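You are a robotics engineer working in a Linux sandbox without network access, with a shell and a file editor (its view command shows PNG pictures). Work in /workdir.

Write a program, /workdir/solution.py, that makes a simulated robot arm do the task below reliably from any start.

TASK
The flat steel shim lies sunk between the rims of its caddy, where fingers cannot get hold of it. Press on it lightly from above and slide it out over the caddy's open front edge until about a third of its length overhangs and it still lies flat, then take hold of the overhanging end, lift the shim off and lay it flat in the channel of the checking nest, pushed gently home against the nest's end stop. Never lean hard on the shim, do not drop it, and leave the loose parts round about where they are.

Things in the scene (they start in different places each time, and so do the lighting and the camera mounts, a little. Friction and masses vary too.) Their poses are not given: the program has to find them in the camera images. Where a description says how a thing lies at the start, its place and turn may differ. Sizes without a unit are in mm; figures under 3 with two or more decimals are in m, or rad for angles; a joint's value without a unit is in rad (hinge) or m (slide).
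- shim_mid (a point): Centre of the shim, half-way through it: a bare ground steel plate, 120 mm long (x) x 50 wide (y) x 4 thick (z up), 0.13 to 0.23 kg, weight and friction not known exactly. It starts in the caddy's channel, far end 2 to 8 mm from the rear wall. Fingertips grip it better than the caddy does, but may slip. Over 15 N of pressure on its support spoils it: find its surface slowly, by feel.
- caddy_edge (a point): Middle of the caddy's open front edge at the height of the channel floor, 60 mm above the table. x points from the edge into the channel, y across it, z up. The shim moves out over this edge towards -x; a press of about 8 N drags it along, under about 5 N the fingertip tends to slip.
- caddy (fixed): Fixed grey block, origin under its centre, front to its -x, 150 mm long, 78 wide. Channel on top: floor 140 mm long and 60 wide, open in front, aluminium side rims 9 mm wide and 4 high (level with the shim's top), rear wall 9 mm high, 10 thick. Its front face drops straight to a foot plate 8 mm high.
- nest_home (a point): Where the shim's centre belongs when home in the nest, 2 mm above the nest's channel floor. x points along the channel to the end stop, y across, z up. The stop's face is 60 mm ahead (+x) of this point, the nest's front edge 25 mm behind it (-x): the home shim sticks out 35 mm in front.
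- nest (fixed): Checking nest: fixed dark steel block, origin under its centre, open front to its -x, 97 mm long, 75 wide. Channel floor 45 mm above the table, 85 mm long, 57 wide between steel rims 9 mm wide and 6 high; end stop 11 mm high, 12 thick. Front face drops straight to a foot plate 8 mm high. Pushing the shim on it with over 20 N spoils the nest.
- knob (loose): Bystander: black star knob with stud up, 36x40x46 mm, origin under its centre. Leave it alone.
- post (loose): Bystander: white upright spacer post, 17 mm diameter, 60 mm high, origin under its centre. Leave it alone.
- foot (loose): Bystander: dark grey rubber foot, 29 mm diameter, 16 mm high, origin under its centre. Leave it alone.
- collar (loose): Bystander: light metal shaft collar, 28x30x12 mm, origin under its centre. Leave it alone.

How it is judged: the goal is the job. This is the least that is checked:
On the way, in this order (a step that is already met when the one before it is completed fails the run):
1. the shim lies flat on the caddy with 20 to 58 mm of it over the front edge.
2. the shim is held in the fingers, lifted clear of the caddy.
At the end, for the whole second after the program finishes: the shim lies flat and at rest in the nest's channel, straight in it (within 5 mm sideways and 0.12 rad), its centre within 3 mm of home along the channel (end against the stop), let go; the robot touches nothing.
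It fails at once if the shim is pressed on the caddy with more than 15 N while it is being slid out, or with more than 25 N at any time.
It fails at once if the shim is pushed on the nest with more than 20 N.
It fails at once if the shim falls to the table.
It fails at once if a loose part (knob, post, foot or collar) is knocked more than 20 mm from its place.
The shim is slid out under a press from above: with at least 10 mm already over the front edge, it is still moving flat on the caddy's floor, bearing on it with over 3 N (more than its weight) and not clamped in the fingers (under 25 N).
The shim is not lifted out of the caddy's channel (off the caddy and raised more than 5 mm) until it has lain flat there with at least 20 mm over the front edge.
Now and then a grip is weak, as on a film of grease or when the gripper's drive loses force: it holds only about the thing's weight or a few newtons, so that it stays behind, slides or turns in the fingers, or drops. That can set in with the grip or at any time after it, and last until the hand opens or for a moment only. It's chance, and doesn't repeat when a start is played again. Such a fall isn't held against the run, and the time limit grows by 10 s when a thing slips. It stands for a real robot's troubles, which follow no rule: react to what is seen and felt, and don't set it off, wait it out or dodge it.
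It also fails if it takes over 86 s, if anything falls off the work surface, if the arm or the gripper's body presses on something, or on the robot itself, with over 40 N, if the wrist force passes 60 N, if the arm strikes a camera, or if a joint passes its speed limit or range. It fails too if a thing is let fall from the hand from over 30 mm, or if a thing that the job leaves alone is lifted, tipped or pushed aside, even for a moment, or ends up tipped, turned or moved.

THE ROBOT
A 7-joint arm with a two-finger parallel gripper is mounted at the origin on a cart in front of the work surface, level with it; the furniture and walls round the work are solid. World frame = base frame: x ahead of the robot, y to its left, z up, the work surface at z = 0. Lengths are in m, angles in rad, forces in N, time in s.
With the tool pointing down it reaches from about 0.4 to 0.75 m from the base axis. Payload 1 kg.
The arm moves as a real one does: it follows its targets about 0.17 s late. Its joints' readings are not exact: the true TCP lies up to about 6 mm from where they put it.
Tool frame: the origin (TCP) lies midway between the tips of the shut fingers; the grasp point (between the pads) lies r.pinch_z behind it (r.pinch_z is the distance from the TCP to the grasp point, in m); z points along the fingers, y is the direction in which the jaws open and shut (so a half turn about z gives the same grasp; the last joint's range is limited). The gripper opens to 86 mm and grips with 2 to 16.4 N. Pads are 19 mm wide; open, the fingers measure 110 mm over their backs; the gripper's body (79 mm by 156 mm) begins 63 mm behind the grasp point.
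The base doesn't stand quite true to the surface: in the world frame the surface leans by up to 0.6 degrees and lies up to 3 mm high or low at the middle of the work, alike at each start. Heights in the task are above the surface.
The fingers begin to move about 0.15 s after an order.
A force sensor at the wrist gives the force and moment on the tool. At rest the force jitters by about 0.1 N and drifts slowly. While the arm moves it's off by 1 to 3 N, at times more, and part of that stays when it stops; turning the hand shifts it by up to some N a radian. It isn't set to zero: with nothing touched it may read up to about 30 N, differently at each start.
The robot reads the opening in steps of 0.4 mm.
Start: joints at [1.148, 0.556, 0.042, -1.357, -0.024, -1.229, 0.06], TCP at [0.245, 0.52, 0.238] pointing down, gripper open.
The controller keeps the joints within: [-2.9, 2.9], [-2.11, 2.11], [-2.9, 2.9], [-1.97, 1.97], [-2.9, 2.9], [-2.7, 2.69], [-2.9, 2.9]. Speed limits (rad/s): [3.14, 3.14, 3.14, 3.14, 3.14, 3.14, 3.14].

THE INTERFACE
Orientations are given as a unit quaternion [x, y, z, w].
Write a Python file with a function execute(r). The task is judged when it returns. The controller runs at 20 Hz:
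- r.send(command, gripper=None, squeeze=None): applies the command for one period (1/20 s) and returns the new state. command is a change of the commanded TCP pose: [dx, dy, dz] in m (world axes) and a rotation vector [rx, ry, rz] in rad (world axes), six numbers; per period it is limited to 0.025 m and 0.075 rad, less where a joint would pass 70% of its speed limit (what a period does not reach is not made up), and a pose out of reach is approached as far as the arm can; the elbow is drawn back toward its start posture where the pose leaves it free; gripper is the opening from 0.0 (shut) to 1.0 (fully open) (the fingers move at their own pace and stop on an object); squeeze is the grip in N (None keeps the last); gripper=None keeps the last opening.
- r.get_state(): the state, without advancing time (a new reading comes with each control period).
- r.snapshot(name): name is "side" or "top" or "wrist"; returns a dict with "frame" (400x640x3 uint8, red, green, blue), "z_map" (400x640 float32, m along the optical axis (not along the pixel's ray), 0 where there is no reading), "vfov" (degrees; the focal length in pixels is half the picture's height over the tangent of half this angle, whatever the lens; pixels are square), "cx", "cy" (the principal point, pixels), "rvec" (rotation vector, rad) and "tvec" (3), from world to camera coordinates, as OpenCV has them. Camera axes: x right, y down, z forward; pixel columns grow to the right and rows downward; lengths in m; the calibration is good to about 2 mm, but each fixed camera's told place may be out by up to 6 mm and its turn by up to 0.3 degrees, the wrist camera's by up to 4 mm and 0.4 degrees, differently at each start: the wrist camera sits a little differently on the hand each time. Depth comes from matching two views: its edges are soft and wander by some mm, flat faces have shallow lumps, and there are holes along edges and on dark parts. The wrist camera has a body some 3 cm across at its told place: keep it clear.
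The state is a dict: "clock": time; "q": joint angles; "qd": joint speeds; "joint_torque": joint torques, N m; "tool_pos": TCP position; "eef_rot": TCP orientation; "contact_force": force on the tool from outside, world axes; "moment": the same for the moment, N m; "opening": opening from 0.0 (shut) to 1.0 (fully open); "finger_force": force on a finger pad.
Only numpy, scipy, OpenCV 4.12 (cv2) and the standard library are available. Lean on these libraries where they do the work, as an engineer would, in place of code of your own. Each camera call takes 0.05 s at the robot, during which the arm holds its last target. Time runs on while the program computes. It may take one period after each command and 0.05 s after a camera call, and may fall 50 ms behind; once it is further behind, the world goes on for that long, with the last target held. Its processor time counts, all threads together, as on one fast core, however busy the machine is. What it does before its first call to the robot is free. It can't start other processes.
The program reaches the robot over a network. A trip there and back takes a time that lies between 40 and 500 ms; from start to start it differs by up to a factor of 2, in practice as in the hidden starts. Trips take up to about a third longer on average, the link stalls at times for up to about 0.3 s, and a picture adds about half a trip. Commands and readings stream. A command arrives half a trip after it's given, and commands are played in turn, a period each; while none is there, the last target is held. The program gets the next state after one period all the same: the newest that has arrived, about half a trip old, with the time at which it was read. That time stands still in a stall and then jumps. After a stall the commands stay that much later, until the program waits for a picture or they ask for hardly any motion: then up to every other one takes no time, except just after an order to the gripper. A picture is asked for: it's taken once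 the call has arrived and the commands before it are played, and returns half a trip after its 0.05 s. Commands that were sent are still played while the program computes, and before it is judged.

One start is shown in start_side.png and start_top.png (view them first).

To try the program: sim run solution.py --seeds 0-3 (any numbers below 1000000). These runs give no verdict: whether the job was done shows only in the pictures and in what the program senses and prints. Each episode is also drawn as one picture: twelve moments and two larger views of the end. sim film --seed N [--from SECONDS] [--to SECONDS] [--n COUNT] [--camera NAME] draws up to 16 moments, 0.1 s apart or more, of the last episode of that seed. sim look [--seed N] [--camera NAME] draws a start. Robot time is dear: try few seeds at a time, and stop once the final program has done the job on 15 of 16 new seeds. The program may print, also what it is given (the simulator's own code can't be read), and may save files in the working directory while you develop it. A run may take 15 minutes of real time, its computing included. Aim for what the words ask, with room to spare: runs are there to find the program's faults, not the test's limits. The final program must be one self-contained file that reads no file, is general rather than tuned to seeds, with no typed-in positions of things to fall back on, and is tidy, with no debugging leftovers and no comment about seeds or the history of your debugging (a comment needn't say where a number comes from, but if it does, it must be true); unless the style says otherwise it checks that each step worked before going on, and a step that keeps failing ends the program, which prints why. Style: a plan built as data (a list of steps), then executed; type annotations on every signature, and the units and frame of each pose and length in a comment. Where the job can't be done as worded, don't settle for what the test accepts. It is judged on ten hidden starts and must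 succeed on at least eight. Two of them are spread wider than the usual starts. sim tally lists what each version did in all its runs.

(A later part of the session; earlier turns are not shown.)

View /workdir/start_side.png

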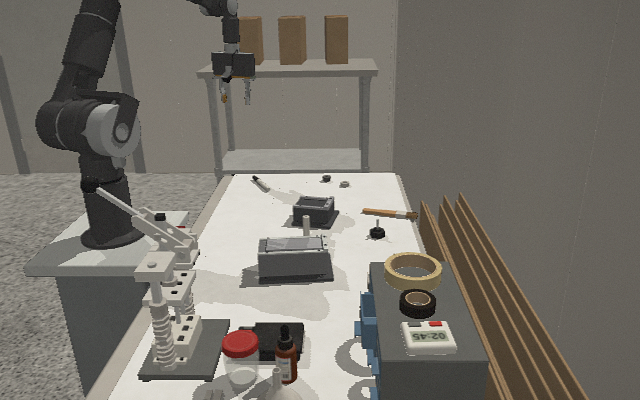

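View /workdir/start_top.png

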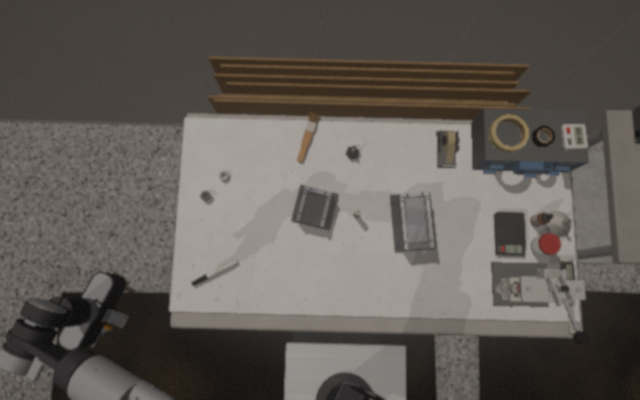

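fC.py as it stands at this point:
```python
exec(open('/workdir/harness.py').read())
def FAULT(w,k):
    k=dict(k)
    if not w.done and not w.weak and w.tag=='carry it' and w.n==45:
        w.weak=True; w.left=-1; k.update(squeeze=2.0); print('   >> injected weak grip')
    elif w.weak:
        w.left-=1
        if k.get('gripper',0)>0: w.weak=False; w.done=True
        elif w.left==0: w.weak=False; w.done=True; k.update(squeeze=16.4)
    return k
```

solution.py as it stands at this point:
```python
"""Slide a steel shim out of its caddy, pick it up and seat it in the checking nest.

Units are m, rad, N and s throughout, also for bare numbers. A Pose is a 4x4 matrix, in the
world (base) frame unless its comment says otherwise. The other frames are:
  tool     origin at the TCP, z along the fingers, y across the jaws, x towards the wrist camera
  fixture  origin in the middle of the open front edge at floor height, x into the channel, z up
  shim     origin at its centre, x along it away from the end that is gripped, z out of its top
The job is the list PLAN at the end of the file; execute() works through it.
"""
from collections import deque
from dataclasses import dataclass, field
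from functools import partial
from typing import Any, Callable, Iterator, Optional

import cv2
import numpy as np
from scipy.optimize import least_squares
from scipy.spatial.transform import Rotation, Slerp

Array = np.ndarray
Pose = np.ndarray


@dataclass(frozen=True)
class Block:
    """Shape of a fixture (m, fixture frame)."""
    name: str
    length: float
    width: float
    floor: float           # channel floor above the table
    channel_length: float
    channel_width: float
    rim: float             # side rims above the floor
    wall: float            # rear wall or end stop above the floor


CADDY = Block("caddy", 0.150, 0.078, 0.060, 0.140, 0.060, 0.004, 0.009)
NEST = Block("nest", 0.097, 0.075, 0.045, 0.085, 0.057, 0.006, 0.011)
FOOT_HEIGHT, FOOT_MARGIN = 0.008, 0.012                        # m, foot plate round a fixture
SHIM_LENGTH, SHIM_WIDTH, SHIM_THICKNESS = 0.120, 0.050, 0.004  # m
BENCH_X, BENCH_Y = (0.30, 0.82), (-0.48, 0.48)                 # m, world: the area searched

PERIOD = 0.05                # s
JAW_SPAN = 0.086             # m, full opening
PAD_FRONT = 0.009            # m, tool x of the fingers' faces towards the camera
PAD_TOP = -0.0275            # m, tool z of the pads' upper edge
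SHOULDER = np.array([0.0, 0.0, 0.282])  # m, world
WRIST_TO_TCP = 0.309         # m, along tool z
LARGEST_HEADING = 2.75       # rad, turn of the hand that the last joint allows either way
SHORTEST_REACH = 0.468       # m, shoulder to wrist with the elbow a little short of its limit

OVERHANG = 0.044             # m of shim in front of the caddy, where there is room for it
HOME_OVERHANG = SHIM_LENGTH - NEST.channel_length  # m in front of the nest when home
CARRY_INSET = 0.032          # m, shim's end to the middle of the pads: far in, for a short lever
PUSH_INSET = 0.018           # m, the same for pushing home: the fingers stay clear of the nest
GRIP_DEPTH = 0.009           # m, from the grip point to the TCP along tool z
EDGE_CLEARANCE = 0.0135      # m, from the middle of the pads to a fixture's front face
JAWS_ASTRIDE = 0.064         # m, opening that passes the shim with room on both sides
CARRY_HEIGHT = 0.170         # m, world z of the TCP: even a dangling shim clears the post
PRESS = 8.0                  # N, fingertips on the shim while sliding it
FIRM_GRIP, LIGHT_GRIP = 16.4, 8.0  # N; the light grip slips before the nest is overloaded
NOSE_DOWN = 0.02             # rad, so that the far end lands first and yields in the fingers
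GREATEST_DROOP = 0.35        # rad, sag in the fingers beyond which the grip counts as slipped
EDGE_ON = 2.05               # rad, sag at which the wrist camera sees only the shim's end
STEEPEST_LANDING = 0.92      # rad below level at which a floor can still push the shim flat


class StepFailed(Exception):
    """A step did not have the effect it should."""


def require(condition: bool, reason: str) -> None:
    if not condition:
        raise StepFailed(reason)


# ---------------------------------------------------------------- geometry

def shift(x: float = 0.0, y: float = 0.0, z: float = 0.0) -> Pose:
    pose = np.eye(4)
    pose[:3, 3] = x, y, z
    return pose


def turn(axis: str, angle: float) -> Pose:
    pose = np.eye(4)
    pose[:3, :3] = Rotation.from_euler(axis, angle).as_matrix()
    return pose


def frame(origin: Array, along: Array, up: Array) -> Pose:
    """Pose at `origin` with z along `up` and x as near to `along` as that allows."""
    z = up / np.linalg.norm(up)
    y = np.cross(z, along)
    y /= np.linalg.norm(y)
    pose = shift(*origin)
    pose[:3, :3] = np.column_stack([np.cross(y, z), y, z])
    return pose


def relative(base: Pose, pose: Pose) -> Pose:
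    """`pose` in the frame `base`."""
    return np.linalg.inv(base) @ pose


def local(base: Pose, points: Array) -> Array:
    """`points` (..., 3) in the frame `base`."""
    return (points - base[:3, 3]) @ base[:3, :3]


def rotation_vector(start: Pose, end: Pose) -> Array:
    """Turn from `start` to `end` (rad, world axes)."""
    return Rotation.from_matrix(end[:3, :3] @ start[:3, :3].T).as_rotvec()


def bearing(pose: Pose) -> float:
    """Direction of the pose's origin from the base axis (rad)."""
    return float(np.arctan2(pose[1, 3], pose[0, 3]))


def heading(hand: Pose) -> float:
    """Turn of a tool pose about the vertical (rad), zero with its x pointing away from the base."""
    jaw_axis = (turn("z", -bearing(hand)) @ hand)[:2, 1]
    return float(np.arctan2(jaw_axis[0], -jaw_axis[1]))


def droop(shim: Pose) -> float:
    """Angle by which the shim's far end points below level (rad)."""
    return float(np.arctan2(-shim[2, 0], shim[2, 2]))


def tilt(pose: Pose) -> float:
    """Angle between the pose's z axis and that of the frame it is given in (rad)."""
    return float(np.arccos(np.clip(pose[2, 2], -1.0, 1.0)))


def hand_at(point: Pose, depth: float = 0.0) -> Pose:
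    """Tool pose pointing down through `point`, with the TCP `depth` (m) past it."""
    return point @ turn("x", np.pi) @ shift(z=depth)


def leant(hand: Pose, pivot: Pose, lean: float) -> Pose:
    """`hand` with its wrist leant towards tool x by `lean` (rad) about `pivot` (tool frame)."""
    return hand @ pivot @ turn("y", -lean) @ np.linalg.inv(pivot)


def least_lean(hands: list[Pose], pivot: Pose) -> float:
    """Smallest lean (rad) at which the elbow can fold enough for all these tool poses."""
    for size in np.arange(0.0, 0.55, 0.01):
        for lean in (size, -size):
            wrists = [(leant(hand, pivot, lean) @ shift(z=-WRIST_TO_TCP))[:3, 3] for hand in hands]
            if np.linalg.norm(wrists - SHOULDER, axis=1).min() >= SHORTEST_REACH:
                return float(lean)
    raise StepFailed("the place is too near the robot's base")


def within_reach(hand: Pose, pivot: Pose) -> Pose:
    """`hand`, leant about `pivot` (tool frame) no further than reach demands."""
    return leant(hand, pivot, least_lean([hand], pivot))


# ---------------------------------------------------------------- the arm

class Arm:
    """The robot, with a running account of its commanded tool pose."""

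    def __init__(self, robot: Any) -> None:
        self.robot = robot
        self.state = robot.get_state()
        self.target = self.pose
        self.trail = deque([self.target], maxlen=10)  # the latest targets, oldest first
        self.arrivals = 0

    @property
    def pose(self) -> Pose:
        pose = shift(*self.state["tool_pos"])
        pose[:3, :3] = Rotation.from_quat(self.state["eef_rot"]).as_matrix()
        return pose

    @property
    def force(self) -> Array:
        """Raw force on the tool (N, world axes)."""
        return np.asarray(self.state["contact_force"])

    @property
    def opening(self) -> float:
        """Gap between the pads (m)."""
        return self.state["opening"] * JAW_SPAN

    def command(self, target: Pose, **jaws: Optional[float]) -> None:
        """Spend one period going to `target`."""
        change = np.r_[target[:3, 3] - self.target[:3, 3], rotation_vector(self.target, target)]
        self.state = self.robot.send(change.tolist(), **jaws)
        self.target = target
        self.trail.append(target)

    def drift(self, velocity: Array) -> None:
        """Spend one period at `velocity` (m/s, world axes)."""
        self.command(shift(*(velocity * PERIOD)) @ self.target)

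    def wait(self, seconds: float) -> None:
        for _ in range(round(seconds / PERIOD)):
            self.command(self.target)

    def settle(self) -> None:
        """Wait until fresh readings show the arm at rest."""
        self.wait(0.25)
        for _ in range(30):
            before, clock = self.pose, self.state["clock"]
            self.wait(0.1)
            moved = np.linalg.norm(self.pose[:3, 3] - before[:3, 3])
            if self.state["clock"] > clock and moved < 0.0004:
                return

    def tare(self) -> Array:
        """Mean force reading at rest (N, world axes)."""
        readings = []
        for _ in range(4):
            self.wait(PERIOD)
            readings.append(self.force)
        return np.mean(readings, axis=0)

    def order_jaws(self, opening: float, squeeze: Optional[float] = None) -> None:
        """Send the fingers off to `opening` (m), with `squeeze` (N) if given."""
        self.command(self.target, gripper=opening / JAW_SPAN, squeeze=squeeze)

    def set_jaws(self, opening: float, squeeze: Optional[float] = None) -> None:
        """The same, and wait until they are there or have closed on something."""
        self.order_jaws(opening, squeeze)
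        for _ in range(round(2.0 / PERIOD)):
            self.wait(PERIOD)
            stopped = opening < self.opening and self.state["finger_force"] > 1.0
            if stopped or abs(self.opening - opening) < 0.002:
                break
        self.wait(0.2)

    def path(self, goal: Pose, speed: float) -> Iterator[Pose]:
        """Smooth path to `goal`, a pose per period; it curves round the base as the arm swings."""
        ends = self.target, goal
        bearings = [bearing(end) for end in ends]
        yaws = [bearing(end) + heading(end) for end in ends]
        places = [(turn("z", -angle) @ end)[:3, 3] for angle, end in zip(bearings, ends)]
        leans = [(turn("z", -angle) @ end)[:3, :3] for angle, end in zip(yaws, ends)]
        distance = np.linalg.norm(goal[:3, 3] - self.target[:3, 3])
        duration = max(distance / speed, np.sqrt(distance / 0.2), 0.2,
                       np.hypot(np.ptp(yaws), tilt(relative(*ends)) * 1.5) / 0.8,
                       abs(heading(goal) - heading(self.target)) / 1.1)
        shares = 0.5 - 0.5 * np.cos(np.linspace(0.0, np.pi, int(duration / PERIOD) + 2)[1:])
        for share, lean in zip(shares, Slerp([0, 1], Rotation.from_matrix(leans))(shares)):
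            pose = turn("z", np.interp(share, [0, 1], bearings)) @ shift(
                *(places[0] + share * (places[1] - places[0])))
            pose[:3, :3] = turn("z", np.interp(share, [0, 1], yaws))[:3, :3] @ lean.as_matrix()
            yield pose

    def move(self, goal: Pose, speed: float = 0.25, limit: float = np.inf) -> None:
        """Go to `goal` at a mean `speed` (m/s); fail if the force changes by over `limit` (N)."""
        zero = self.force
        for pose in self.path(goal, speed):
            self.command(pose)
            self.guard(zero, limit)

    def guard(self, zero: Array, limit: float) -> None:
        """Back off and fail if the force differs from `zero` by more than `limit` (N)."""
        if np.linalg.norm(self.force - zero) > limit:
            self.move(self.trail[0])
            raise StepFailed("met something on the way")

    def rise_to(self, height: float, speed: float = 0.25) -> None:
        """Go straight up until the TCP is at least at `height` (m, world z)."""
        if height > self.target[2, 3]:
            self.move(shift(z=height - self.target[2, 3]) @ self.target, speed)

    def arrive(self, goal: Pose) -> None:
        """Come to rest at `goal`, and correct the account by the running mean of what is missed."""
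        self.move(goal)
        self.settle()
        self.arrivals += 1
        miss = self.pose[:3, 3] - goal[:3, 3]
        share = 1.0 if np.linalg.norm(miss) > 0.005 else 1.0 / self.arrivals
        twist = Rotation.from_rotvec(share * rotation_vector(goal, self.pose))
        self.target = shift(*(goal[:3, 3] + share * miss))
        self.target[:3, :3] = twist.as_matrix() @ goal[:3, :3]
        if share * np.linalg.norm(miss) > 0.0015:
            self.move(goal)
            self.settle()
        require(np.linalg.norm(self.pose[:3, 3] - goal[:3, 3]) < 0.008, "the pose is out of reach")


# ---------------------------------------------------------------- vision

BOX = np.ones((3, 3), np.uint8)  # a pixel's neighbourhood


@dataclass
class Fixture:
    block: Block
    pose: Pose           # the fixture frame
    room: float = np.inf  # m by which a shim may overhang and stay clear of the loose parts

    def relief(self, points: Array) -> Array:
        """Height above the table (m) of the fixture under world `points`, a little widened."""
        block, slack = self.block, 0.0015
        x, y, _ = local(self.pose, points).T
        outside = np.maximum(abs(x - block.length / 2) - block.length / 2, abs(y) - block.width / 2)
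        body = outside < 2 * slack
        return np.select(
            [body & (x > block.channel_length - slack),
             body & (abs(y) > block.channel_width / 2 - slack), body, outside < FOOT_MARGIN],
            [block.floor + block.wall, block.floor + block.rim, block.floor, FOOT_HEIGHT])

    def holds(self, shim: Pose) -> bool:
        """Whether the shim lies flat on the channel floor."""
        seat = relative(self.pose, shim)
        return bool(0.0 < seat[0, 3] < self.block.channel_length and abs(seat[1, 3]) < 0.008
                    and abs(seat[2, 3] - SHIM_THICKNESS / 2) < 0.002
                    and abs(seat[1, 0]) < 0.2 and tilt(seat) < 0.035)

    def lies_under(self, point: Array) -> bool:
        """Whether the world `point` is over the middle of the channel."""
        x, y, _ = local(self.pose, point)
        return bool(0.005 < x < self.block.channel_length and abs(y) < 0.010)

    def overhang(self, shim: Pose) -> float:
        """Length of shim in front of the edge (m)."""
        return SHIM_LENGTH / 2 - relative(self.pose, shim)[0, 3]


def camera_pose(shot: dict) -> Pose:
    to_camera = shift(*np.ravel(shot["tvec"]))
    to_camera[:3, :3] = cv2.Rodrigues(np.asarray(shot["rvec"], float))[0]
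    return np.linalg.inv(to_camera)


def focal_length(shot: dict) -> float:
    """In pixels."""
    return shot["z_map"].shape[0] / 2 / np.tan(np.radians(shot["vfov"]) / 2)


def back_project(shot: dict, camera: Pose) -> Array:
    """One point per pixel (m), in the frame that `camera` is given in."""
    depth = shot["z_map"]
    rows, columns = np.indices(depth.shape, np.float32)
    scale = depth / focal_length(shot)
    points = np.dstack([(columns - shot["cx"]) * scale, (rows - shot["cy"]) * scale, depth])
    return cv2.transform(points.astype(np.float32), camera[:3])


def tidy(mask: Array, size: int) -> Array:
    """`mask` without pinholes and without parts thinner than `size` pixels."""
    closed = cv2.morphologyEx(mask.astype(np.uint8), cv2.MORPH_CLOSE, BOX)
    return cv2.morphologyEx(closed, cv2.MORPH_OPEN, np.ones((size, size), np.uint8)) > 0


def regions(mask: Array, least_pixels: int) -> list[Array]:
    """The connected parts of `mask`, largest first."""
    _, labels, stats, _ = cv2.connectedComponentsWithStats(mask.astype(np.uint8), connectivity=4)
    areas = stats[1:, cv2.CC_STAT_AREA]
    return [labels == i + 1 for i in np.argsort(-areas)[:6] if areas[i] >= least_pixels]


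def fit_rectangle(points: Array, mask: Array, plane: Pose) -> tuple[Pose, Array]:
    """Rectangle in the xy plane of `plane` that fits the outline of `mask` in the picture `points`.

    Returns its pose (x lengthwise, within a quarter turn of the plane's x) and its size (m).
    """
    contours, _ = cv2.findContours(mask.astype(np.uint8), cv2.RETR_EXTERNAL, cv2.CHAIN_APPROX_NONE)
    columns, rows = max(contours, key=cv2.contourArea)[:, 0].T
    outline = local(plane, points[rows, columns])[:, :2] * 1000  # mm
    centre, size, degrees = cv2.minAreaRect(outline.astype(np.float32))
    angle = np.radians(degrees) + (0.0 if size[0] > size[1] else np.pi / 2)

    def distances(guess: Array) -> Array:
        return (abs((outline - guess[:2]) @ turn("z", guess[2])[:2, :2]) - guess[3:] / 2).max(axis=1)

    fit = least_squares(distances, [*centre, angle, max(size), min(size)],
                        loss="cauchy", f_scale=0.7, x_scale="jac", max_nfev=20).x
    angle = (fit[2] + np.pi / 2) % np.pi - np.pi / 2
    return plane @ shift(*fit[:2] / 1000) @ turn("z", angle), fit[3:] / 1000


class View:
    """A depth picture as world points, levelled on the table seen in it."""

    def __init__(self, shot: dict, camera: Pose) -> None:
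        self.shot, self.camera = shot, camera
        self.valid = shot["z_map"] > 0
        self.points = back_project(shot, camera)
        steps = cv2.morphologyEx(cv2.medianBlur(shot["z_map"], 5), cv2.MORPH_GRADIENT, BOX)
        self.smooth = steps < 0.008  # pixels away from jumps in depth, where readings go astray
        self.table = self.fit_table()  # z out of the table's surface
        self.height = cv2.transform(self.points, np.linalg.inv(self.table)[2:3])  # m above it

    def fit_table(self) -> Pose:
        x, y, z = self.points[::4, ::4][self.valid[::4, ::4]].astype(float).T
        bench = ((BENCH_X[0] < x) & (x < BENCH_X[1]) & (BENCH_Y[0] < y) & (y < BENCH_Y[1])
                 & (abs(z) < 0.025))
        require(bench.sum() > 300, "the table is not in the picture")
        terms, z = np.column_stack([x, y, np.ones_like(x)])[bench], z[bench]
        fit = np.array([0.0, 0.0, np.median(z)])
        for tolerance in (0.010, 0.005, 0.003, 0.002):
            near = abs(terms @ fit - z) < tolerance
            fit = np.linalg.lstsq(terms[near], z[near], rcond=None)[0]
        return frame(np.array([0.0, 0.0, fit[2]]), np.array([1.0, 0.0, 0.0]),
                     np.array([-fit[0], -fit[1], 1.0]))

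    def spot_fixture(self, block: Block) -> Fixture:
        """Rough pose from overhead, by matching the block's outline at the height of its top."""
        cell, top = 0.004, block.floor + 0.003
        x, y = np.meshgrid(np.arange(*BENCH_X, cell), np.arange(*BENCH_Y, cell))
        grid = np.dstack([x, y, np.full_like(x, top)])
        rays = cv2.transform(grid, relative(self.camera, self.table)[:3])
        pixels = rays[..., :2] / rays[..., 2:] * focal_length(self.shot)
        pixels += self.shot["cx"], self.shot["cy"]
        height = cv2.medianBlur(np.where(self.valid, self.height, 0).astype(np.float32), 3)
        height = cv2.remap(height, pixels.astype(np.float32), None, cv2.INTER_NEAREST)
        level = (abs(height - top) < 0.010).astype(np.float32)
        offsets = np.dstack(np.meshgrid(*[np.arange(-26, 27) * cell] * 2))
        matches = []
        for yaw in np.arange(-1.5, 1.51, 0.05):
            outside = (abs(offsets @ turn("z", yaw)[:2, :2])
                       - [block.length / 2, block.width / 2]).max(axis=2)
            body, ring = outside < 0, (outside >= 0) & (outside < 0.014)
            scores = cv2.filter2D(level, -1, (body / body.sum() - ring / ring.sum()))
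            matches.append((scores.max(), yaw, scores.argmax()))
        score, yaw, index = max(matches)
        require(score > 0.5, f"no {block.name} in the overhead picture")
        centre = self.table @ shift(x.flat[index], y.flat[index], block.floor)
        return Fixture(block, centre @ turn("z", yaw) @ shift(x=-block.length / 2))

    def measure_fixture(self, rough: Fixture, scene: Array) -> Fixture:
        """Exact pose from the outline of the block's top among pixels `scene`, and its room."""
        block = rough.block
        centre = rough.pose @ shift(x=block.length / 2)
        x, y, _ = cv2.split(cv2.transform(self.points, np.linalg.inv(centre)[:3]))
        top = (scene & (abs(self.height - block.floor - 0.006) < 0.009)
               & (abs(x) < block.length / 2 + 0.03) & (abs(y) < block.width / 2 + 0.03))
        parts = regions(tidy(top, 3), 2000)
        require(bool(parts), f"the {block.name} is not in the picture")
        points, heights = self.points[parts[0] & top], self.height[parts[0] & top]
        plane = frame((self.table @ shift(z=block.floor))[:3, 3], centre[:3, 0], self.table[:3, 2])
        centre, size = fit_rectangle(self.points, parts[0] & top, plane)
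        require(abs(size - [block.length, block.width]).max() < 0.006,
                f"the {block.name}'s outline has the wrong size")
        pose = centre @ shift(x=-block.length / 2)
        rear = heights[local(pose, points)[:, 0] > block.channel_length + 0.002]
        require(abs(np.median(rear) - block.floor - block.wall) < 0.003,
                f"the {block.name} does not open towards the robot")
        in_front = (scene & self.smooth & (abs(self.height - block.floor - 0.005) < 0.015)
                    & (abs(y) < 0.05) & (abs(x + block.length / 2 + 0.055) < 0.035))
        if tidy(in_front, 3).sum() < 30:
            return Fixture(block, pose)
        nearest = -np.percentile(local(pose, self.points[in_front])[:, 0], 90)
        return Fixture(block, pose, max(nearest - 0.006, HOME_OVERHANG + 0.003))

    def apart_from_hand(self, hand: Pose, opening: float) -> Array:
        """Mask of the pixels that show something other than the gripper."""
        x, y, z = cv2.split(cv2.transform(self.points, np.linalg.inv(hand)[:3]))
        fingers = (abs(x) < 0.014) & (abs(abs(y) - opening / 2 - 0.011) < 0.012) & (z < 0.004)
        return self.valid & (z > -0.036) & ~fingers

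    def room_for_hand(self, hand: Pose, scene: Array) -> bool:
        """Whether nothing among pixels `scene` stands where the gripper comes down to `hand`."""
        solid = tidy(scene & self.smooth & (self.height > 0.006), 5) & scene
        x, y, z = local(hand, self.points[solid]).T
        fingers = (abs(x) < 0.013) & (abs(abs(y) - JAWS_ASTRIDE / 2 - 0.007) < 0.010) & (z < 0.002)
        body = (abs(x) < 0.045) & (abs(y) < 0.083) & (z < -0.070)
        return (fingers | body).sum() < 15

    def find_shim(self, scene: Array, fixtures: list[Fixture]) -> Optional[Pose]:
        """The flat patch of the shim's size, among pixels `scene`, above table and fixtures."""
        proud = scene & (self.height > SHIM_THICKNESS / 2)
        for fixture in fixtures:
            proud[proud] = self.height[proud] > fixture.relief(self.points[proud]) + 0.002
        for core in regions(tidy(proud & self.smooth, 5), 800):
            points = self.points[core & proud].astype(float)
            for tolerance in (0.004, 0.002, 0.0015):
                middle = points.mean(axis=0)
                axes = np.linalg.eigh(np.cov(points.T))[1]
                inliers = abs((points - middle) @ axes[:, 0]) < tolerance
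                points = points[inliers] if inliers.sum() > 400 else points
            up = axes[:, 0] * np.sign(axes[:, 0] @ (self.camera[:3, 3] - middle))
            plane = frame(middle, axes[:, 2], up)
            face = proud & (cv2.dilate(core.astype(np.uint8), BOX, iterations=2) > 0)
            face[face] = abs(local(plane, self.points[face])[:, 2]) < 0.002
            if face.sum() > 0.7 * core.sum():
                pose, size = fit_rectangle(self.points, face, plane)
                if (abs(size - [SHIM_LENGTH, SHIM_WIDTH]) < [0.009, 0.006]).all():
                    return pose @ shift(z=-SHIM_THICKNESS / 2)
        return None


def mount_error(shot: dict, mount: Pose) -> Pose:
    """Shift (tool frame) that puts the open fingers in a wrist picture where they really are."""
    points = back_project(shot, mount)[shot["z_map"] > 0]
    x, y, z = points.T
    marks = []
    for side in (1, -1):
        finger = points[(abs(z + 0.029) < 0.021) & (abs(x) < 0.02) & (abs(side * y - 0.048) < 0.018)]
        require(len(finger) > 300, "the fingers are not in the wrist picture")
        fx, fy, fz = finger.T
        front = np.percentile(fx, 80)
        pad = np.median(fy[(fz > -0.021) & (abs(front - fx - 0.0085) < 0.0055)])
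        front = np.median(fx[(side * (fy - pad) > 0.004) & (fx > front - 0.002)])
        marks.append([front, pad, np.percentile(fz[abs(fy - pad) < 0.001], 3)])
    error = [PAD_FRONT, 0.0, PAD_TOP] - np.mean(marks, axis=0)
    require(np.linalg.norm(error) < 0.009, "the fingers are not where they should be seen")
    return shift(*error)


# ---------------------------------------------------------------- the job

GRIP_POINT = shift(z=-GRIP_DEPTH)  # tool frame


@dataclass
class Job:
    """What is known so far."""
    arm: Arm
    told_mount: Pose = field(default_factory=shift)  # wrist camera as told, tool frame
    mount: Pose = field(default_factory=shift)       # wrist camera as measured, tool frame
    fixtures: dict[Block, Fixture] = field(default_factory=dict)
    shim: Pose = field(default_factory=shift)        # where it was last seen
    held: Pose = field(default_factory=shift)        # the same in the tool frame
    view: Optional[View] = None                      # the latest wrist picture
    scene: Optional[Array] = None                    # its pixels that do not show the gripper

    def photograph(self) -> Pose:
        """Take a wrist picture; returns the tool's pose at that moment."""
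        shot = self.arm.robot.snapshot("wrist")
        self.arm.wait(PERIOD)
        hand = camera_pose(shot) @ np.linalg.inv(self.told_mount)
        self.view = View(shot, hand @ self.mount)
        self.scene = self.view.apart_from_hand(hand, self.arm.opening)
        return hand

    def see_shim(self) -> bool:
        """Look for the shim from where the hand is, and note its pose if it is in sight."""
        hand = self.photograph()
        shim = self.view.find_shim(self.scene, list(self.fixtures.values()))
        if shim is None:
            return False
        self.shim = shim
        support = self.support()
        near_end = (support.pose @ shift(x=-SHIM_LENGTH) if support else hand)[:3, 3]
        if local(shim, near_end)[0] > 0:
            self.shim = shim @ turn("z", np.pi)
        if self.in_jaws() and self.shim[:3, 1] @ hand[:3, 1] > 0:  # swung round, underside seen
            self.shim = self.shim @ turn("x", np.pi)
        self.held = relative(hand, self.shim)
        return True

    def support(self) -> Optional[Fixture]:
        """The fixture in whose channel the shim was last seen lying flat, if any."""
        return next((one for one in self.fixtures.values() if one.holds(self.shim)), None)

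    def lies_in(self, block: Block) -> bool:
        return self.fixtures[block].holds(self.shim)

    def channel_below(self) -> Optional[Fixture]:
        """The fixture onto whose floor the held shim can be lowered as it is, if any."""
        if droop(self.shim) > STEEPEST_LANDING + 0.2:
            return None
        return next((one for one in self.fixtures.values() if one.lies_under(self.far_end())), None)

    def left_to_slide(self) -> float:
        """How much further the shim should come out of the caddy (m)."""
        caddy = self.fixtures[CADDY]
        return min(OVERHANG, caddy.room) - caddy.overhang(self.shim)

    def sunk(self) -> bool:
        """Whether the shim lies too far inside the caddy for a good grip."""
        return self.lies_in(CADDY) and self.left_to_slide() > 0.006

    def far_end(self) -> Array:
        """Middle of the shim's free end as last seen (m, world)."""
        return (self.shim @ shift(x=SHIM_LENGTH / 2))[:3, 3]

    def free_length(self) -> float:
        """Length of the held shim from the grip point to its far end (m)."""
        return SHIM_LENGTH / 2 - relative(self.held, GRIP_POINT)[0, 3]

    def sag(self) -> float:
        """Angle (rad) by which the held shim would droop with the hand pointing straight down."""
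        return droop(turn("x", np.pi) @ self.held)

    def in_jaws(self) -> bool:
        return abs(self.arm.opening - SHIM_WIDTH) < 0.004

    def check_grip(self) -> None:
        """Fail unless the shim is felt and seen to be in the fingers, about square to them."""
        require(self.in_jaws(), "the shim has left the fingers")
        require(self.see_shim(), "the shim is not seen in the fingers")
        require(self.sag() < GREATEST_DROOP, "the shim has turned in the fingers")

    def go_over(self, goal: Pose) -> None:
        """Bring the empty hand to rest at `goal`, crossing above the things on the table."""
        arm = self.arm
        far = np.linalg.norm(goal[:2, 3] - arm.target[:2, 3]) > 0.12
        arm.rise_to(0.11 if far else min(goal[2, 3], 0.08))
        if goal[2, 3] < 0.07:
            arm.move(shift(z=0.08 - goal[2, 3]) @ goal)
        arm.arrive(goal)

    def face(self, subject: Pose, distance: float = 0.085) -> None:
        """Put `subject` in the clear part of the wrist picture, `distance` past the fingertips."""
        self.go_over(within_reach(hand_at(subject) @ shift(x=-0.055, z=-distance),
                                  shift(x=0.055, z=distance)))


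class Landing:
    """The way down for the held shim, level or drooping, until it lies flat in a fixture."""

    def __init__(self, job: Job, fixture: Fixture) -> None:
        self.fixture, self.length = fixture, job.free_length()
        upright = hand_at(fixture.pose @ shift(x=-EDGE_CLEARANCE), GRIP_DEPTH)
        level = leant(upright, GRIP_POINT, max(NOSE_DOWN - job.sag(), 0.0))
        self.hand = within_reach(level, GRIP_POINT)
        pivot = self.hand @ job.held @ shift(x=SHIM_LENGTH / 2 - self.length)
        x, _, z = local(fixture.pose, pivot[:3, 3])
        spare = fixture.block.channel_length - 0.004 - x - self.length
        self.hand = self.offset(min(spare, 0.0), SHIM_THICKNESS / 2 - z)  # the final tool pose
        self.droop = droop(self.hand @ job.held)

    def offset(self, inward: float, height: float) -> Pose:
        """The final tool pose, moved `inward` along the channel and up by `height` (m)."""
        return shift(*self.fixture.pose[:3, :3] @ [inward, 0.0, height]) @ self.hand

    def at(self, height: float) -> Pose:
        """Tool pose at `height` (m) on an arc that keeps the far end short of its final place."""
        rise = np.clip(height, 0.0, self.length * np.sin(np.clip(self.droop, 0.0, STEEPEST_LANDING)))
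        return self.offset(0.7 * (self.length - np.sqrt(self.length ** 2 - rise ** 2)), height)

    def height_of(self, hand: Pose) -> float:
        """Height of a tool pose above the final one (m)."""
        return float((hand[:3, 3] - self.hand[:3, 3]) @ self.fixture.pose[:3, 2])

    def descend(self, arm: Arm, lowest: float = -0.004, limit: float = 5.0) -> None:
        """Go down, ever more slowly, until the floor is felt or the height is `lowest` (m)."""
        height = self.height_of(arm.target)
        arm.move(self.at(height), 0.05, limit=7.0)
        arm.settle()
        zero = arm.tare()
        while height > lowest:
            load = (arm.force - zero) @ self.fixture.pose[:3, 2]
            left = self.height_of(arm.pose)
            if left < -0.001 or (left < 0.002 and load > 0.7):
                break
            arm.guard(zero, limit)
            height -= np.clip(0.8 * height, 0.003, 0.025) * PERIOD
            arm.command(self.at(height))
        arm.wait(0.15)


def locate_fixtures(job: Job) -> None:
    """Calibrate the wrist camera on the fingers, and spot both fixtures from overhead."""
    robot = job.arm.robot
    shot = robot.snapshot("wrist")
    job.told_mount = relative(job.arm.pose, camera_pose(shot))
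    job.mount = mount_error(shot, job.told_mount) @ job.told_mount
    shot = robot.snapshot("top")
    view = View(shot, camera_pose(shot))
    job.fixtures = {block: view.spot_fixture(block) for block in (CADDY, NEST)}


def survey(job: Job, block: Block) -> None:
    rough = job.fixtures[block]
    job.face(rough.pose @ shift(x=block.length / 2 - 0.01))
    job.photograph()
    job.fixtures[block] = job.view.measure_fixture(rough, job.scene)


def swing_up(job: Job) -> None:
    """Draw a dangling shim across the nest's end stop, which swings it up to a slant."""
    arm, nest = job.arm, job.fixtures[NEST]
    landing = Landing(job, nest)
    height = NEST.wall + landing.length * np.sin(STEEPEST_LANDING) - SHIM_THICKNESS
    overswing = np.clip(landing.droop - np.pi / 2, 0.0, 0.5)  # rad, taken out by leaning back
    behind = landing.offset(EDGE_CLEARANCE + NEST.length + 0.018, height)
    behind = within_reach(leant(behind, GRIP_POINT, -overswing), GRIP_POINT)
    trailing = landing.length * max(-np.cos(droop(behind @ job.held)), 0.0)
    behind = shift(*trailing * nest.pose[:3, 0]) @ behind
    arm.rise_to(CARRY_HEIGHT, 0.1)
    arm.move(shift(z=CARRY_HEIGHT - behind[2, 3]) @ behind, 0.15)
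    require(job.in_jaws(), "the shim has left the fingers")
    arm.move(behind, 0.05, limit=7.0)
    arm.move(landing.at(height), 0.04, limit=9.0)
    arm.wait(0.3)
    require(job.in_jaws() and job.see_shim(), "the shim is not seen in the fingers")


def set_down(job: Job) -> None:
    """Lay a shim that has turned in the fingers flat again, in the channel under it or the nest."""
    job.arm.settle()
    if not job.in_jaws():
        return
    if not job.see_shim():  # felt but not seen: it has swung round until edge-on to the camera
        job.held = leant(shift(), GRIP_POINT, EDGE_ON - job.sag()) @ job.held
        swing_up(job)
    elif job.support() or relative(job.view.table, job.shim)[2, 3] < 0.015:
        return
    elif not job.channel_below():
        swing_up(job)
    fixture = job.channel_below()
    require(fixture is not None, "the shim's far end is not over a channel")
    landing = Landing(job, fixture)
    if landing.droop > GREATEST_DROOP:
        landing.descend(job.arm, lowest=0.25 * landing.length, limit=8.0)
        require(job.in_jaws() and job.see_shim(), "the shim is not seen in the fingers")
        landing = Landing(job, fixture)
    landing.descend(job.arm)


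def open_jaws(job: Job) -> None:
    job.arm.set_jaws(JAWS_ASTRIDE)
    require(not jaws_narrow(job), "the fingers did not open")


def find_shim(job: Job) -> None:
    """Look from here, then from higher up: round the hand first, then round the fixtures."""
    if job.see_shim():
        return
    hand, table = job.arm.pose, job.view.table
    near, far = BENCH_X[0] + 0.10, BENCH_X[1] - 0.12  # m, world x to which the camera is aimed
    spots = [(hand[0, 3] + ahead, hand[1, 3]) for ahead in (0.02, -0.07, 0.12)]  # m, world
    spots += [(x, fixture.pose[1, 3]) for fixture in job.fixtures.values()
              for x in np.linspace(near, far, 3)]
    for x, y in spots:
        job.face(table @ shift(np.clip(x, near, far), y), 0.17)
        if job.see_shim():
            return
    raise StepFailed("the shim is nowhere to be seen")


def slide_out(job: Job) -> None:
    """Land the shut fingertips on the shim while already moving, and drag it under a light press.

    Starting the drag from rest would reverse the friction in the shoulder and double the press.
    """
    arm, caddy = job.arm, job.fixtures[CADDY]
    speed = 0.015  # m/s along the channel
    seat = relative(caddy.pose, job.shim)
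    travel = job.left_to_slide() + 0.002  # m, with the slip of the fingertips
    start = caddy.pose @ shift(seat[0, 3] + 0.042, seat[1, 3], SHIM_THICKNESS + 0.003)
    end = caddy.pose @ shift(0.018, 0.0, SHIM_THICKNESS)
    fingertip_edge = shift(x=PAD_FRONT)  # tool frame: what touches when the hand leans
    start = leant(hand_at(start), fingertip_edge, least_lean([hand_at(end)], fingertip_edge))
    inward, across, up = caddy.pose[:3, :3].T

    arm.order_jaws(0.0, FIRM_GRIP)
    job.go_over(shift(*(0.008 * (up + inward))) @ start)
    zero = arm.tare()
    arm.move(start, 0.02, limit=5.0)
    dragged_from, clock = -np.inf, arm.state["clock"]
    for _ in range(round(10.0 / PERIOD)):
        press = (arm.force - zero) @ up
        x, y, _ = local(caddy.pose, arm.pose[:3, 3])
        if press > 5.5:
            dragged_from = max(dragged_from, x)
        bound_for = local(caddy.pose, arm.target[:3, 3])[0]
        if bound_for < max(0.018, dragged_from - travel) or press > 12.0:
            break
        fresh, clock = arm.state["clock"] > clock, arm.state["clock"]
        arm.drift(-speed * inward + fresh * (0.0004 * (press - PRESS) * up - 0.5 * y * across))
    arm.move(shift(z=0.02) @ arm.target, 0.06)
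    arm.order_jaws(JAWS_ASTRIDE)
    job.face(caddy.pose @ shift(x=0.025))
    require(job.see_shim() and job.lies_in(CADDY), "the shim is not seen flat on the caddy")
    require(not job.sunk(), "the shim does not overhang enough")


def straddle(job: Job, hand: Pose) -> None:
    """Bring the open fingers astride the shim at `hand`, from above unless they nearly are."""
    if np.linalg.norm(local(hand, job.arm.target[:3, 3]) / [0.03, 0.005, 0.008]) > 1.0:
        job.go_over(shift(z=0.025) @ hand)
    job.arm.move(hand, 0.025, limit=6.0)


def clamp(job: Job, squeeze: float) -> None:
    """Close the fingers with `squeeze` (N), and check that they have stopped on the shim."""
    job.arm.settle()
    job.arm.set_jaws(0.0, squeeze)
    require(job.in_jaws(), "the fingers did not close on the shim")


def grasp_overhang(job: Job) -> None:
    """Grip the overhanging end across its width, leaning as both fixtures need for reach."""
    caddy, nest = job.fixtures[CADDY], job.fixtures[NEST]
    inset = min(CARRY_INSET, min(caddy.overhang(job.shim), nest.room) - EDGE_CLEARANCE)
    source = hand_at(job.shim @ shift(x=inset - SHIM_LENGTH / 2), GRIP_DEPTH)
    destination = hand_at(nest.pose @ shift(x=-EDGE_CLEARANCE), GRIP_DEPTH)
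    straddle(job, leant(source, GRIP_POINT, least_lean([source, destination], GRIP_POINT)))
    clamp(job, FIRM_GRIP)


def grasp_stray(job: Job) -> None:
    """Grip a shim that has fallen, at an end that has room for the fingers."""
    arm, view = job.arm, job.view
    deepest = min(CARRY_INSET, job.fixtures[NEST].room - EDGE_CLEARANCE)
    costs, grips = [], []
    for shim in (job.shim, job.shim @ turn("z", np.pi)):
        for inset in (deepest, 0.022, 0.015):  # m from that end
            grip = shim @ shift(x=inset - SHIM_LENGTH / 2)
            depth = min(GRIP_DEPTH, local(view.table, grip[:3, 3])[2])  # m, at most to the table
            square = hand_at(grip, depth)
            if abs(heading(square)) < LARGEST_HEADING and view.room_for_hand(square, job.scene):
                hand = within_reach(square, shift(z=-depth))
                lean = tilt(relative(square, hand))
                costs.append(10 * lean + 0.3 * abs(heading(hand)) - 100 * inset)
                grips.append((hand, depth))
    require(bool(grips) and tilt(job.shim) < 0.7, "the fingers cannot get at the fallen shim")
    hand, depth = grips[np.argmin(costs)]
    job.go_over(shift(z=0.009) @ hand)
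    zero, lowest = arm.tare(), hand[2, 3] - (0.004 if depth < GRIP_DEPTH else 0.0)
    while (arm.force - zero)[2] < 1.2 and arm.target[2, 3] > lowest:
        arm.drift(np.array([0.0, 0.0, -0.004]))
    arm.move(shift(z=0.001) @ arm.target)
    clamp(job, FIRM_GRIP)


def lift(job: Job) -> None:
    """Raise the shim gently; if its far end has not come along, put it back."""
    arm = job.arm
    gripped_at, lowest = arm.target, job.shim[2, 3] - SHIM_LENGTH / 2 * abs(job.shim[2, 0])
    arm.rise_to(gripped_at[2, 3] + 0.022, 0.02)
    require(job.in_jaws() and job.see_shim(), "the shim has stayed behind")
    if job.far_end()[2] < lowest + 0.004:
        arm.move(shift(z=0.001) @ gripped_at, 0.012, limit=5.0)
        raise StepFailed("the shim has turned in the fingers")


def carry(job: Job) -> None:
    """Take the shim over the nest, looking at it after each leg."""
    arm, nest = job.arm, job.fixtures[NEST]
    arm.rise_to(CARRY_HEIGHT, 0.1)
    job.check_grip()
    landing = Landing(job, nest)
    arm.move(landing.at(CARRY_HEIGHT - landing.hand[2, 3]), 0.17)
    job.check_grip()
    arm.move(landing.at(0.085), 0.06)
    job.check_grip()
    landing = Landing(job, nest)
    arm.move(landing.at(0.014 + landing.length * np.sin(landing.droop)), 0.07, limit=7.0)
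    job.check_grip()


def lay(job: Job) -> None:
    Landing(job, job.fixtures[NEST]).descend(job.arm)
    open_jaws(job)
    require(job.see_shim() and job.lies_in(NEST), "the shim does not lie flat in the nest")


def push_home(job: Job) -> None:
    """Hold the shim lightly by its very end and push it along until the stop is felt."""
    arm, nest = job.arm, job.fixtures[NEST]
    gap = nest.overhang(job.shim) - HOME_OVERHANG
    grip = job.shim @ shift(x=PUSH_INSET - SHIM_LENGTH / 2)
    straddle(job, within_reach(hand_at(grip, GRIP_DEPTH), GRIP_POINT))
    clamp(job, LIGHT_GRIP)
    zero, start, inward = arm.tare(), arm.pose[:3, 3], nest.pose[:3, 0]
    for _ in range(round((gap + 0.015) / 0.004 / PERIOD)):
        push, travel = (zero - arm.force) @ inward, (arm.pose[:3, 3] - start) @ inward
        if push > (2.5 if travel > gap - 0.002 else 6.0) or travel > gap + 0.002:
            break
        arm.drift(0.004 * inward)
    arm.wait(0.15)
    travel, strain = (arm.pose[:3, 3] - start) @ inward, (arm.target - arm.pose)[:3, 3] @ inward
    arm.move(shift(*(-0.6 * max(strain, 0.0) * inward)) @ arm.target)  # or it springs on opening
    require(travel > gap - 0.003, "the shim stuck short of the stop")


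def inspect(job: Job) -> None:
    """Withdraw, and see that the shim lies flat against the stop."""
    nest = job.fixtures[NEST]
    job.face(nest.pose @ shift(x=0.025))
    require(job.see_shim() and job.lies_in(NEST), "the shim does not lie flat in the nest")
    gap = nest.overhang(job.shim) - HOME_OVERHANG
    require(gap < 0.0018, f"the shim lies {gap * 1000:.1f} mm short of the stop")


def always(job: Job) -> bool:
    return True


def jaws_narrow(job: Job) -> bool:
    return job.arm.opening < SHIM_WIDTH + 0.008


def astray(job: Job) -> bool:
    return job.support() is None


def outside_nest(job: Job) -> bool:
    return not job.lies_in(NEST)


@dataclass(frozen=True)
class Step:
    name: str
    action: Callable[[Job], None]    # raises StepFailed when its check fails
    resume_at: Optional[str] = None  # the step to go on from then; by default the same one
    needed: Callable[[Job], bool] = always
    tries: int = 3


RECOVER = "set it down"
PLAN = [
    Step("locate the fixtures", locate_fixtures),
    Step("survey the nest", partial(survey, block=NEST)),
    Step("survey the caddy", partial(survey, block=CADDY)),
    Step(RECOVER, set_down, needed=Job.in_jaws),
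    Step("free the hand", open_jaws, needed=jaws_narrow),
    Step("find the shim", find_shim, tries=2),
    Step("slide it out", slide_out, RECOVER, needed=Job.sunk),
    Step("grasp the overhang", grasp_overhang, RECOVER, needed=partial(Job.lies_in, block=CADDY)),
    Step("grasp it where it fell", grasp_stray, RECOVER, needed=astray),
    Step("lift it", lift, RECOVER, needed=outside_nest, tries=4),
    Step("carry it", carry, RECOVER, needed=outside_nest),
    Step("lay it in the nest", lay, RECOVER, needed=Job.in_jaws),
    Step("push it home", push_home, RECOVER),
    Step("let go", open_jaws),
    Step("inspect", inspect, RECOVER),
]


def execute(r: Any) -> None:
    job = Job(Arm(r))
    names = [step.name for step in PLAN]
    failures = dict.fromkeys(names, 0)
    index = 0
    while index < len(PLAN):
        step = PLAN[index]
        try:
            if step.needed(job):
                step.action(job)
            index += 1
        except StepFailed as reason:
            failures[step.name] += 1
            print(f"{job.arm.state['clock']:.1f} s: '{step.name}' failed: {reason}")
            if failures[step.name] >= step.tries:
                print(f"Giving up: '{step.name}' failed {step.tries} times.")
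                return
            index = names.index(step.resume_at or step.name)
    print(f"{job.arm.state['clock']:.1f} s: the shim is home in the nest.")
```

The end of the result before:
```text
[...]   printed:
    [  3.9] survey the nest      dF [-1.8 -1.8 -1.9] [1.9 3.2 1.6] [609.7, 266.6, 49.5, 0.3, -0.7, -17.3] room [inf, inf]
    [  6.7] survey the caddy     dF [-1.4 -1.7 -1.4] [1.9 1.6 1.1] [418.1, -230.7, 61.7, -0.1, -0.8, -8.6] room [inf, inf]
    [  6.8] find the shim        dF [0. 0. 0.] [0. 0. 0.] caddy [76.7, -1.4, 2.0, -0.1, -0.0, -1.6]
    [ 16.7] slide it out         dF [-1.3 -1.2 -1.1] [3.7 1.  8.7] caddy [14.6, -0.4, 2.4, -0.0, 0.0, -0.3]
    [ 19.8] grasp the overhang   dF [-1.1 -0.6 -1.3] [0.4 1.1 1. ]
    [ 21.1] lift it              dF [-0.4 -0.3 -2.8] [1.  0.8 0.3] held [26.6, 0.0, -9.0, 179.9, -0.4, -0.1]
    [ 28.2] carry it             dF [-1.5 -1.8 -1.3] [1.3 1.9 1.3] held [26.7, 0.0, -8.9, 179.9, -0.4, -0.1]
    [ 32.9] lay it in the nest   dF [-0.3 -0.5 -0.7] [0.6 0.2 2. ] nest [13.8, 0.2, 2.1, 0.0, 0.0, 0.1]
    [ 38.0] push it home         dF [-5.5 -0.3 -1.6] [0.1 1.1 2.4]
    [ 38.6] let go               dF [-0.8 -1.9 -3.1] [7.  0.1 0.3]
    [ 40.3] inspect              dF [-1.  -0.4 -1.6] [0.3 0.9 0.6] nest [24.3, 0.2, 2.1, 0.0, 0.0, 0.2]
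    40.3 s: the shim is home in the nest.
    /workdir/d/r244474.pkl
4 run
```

```bash
cd /workdir; python3 - <<'E'
exec(open('ed.py').read())
rep('''        rise = np.clip(height, 0.0, self.length * np.sin(np.clip(self.droop, 0.0, STEEPEST_LANDING)))
''','''        slant = np.clip(self.droop, 0.0, STEEPEST_LANDING)  # rad
        rise = np.clip(height, 0.0, self.length * np.sin(slant))  # m
''')
rep('''        finger = points[(abs(z + 0.029) < 0.021) & (abs(x) < 0.02) & (abs(side * y - 0.048) < 0.018)]
''','''        finger = points[(abs(x) < 0.02) & (abs(side * y - 0.048) < 0.018)
                        & (abs(z + 0.029) < 0.021)]
''')
rep('''    """Land the shut fingertips on the shim while already moving, and drag it under a light press.''','''    """Land the shut fingertips on the shim while already moving, and drag it under a light press.''')
rep('''    speed = 0.015  # m/s along the channel
    seat = relative(caddy.pose, job.shim)
''','''    speed = 0.015                         # m/s along the channel
    yielding, centring = 0.0004, 0.5      # m/s per N of press in excess; m/s per m off centre
    dragging, too_hard = 5.5, 12.0        # N of press: the shim comes along; break off
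    innermost = 0.018                     # m, caddy x: pressing further out could tip the shim
    seat = relative(caddy.pose, job.shim)
''')
s=s.replace("innermost","outermost")
rep("shift(0.018, 0.0, SHIM","shift(outermost, 0.0, SHIM")
rep("press > 5.5:","press > dragging:")
rep("max(0.018, dragged_from - travel) or press > 12.0:","max(outermost, dragged_from - travel) or press > too_hard:")
rep("arm.drift(-speed * inward + fresh * (0.0004 * (press - PRESS) * up - 0.5 * y * across))","correction = yielding * (press - PRESS) * up - centring * y * across  # m/s, world axes\n        arm.drift(-speed * inward + fresh * correction)")
rep('''dragged_from, clock = -np.inf, arm.state["clock"]''','''dragged_from, clock = -np.inf, arm.state["clock"]  # m, caddy x; s''')
rep('''bound_for = local(caddy.pose, arm.target[:3, 3])[0]''','''bound_for = local(caddy.pose, arm.target[:3, 3])[0]  # m, caddy x, however late the link''')
rep('''    gap = nest.overhang(job.shim) - HOME_OVERHANG
    grip =''','''    speed = 0.004  # m/s
    gap = nest.overhang(job.shim) - HOME_OVERHANG  # m to the stop
    grip =''')
rep("(gap + 0.015) / 0.004","(gap + 0.015) / speed"); rep("arm.drift(0.004 * inward)","arm.drift(speed * inward)")
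rep('''    gap = nest.overhang(job.shim) - HOME_OVERHANG
    require(gap''','''    gap = nest.overhang(job.shim) - HOME_OVERHANG  # m to the stop
    require(gap''')
rep("def survey(job: Job, block: Block) -> None:\n",'def survey(job: Job, block: Block) -> None:\n    """Measure a fixture from close by."""\n')
rep("def lay(job: Job) -> None:\n",'def lay(job: Job) -> None:\n    """Lower the shim between the rims, a little short of the stop, and let it settle."""\n')
rep('''    height = NEST.wall + landing.length * np.sin(STEEPEST_LANDING) - SHIM_THICKNESS
''','''    height = NEST.wall + landing.length * np.sin(STEEPEST_LANDING) - SHIM_THICKNESS  # m, nest z
''')
rep("max(-np.cos(droop(behind @ job.held)), 0.0)","max(-np.cos(droop(behind @ job.held)), 0.0)  # m, of the far end")
rep("min(caddy.overhang(job.shim), nest.room) - EDGE_CLEARANCE)","min(caddy.overhang(job.shim), nest.room) - EDGE_CLEARANCE)  # m")
rep('''    gripped_at, lowest = arm.target, job.shim[2, 3] - SHIM_LENGTH / 2 * abs(job.shim[2, 0])
''','''    gripped_at = arm.target
    lowest = job.shim[2, 3] - SHIM_LENGTH / 2 * abs(job.shim[2, 0])  # m, world z of its lower end
''')
rep('''    zero, lowest = arm.tare(), hand[2, 3] - (0.004 if depth < GRIP_DEPTH else 0.0)
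''','''    zero = arm.tare()
    lowest = hand[2, 3] - (0.004 if depth < GRIP_DEPTH else 0.0)  # m, world z; the table is felt
''')
rep('''        x, _, z = local(fixture.pose, pivot[:3, 3])
        spare = fixture.block.channel_length - 0.004 - x - self.length
''','''        x, _, z = local(fixture.pose, pivot[:3, 3])  # m, fixture frame: the shim between the pads
        spare = fixture.block.channel_length - 0.004 - x - self.length  # m beyond its far end
''')
rep('''    pose: Pose           # the fixture frame''','''    pose: Pose            # the fixture frame''')
rep('''    """Hold the shim lightly by its very end and push it along until the stop is felt."""''','''    """Hold the shim lightly by its very end, and push it along until the stop is felt."""''')
save()
E
awk 'length>100{print FILENAME": "FNR": "$0}' solution.py
mk(){ cat > $1 <<E
exec(open('/workdir/harness.py').read())
def FAULT(w,k):
    k=dict(k)
    if not w.done and not w.weak and w.tag=='$2' and w.n==$3:
        w.weak=True; w.left=$5; k.update(squeeze=$4); print('   >> injected weak grip')
    elif w.weak:
        w.left-=1
        if k.get('gripper',0)>0: w.weak=False; w.done=True
        elif w.left==0: w.weak=False; w.done=True; k.update(squeeze=16.4)
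    return k
E
}
mk fA.py 'lift it' 1 2.0 -1; mk fE.py 'carry it' 6 3.0 -1
(sim run fA.py --seeds 14; sim run fE.py --seeds 15) | grep -v "locate\|drawn\|survey"
```

```text
solution.py: 373:         return (abs((outline - guess[:2]) @ turn("z", guess[2])[:2, :2]) - guess[3:] / 2).max(axis=1)
seed 14: ran (41.78 s, 0.17 s of it while the program computed)
  peaks (forces smoothed over 0.04 s; joint_speed as a share of its limit): {'wrist_N': 9.54, 'joint_speed': 0.23}
  printed:
    [  6.0] find the shim        dF [0. 0. 0.] [0. 0. 0.] caddy [74.7, 1.7, 1.9, 0.0, 0.0, 0.1]
    [ 15.4] slide it out         dF [-1.9 -1.  -1.6] [4.1 1.6 8.9] caddy [20.1, 3.0, 2.1, -0.0, 0.0, 0.3]
    [ 18.5] grasp the overhang   dF [-1.3 -0.2 -0.8] [0.1 1.1 1.1]
       >> injected weak grip
    [ 21.6] lift it              dF [-0.3 -0.3 -2.2] [0.9 0.6 0.3] held [31.7, 0.1, -1.8, 180.0, -10.7, 0.0]
    21.6 s: 'lift it' failed: the shim has turned in the fingers
    [ 22.1] set it down          dF [-1.1 -0.4 -0.1] [0.  0.  2.3] caddy [19.0, 2.6, 1.9, 0.0, 0.0, 0.1]
    [ 22.6] free the hand        dF [-0.3 -0.2 -1.7] [1.1 0.3 0.3]
    [ 22.8] find the shim        dF [0. 0. 0.] [0. 0. 0.] caddy [19.2, 2.6, 1.9, -0.0, 0.0, 0.1]
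    [ 24.0] grasp the overhang   dF [-0.4 -0.2 -0.2] [0.  0.5 0.2]
    [ 25.3] lift it              dF [-0.5 -0.5 -1.7] [0.6 0.5 0.3] held [32.3, 0.0, -6.6, 179.6, -3.1, -0.0]
    [ 29.8] carry it             dF [-0.9 -1.8 -0.6] [2.1 0.9 1.6] held [32.2, 0.2, -6.5, 179.7, -3.2, 0.0]
    [ 34.5] lay it in the nest   dF [-0.4 -0.2 -0.2] [0.4 0.8 1.5] nest [19.1, -0.2, 1.8, -0.0, 0.0, 0.1]
    [ 38.3] push it home         dF [-4.9 -2.  -0.4] [0.1 2.2 3.2]
    [ 38.8] let go               dF [-0.9 -0.3 -3.9] [6.6 3.4 0. ]
    [ 40.4] inspect              dF [-0.6 -0.4 -1.8] [1.1 1.  0.6] nest [24.5, -0.8, 2.0, 0.0, 0.0, -0.2]
    40.4 s: the shim is home in the nest.
    /workdir/d/r245157.pkl
1 run
seed 15: ran (47.43 s, 0.22 s of it while the program computed)
  peaks (forces smoothed over 0.04 s; joint_speed as a share of its limit): {'wrist_N': 8.34, 'joint_speed': 0.3}
  printed:
    [  9.3] find the shim        dF [0. 0. 0.] [0. 0. 0.] caddy [77.2, 1.6, 2.0, 0.0, -0.0, 0.1]
    [ 18.8] slide it out         dF [-2.2 -1.6 -1. ] [3.4 1.5 8.2] caddy [15.7, 2.2, 2.0, 0.1, 0.0, -3.6]
    [ 21.8] grasp the overhang   dF [-1.2 -1.2 -1.2] [1.1 0.8 1.5]
    [ 23.1] lift it              dF [-0.1 -0.5 -3. ] [0.9 0.8 0.1] held [28.7, -0.0, -8.4, -180.0, -0.6, -0.0]
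       >> injected weak grip
    [ 24.2] carry it             dF [-0.7 -1.  -1.2] [1.3 0.6 1.5] held [-11.8, 0.2, 29.8, 2.4, -83.2, 177.4]
    24.2 s: 'carry it' failed: the shim has turned in the fingers
    [ 39.8] set it down          dF [-0.6 -1.4 -1.9] [2.1 1.3 4.5] nest [22.1, -0.3, 15.9, -0.0, 13.6, 0.0]
    [ 40.3] free the hand        dF [-0.2 -1.1 -2.8] [1.2 0.2 0.6]
    [ 40.5] find the shim        dF [0. 0. 0.] [0. 0. 0.] nest [21.2, -0.4, 2.0, 0.0, 0.0, -0.1]
    [ 43.8] push it home         dF [-4.5 -1.3 -0.8] [0.6 2.2 3.8]
    [ 44.4] let go               dF [-0.6 -0.1 -1.2] [6.8 2.1 0.2]
    [ 46.1] inspect              dF [-0.  -0.6 -1.4] [1.  0.8 0.7] nest [24.5, -1.8, 1.9, 0.1, -0.0, -0.3]
    46.1 s: the shim is home in the nest.
    /workdir/d/r245584.pkl
1 run
```

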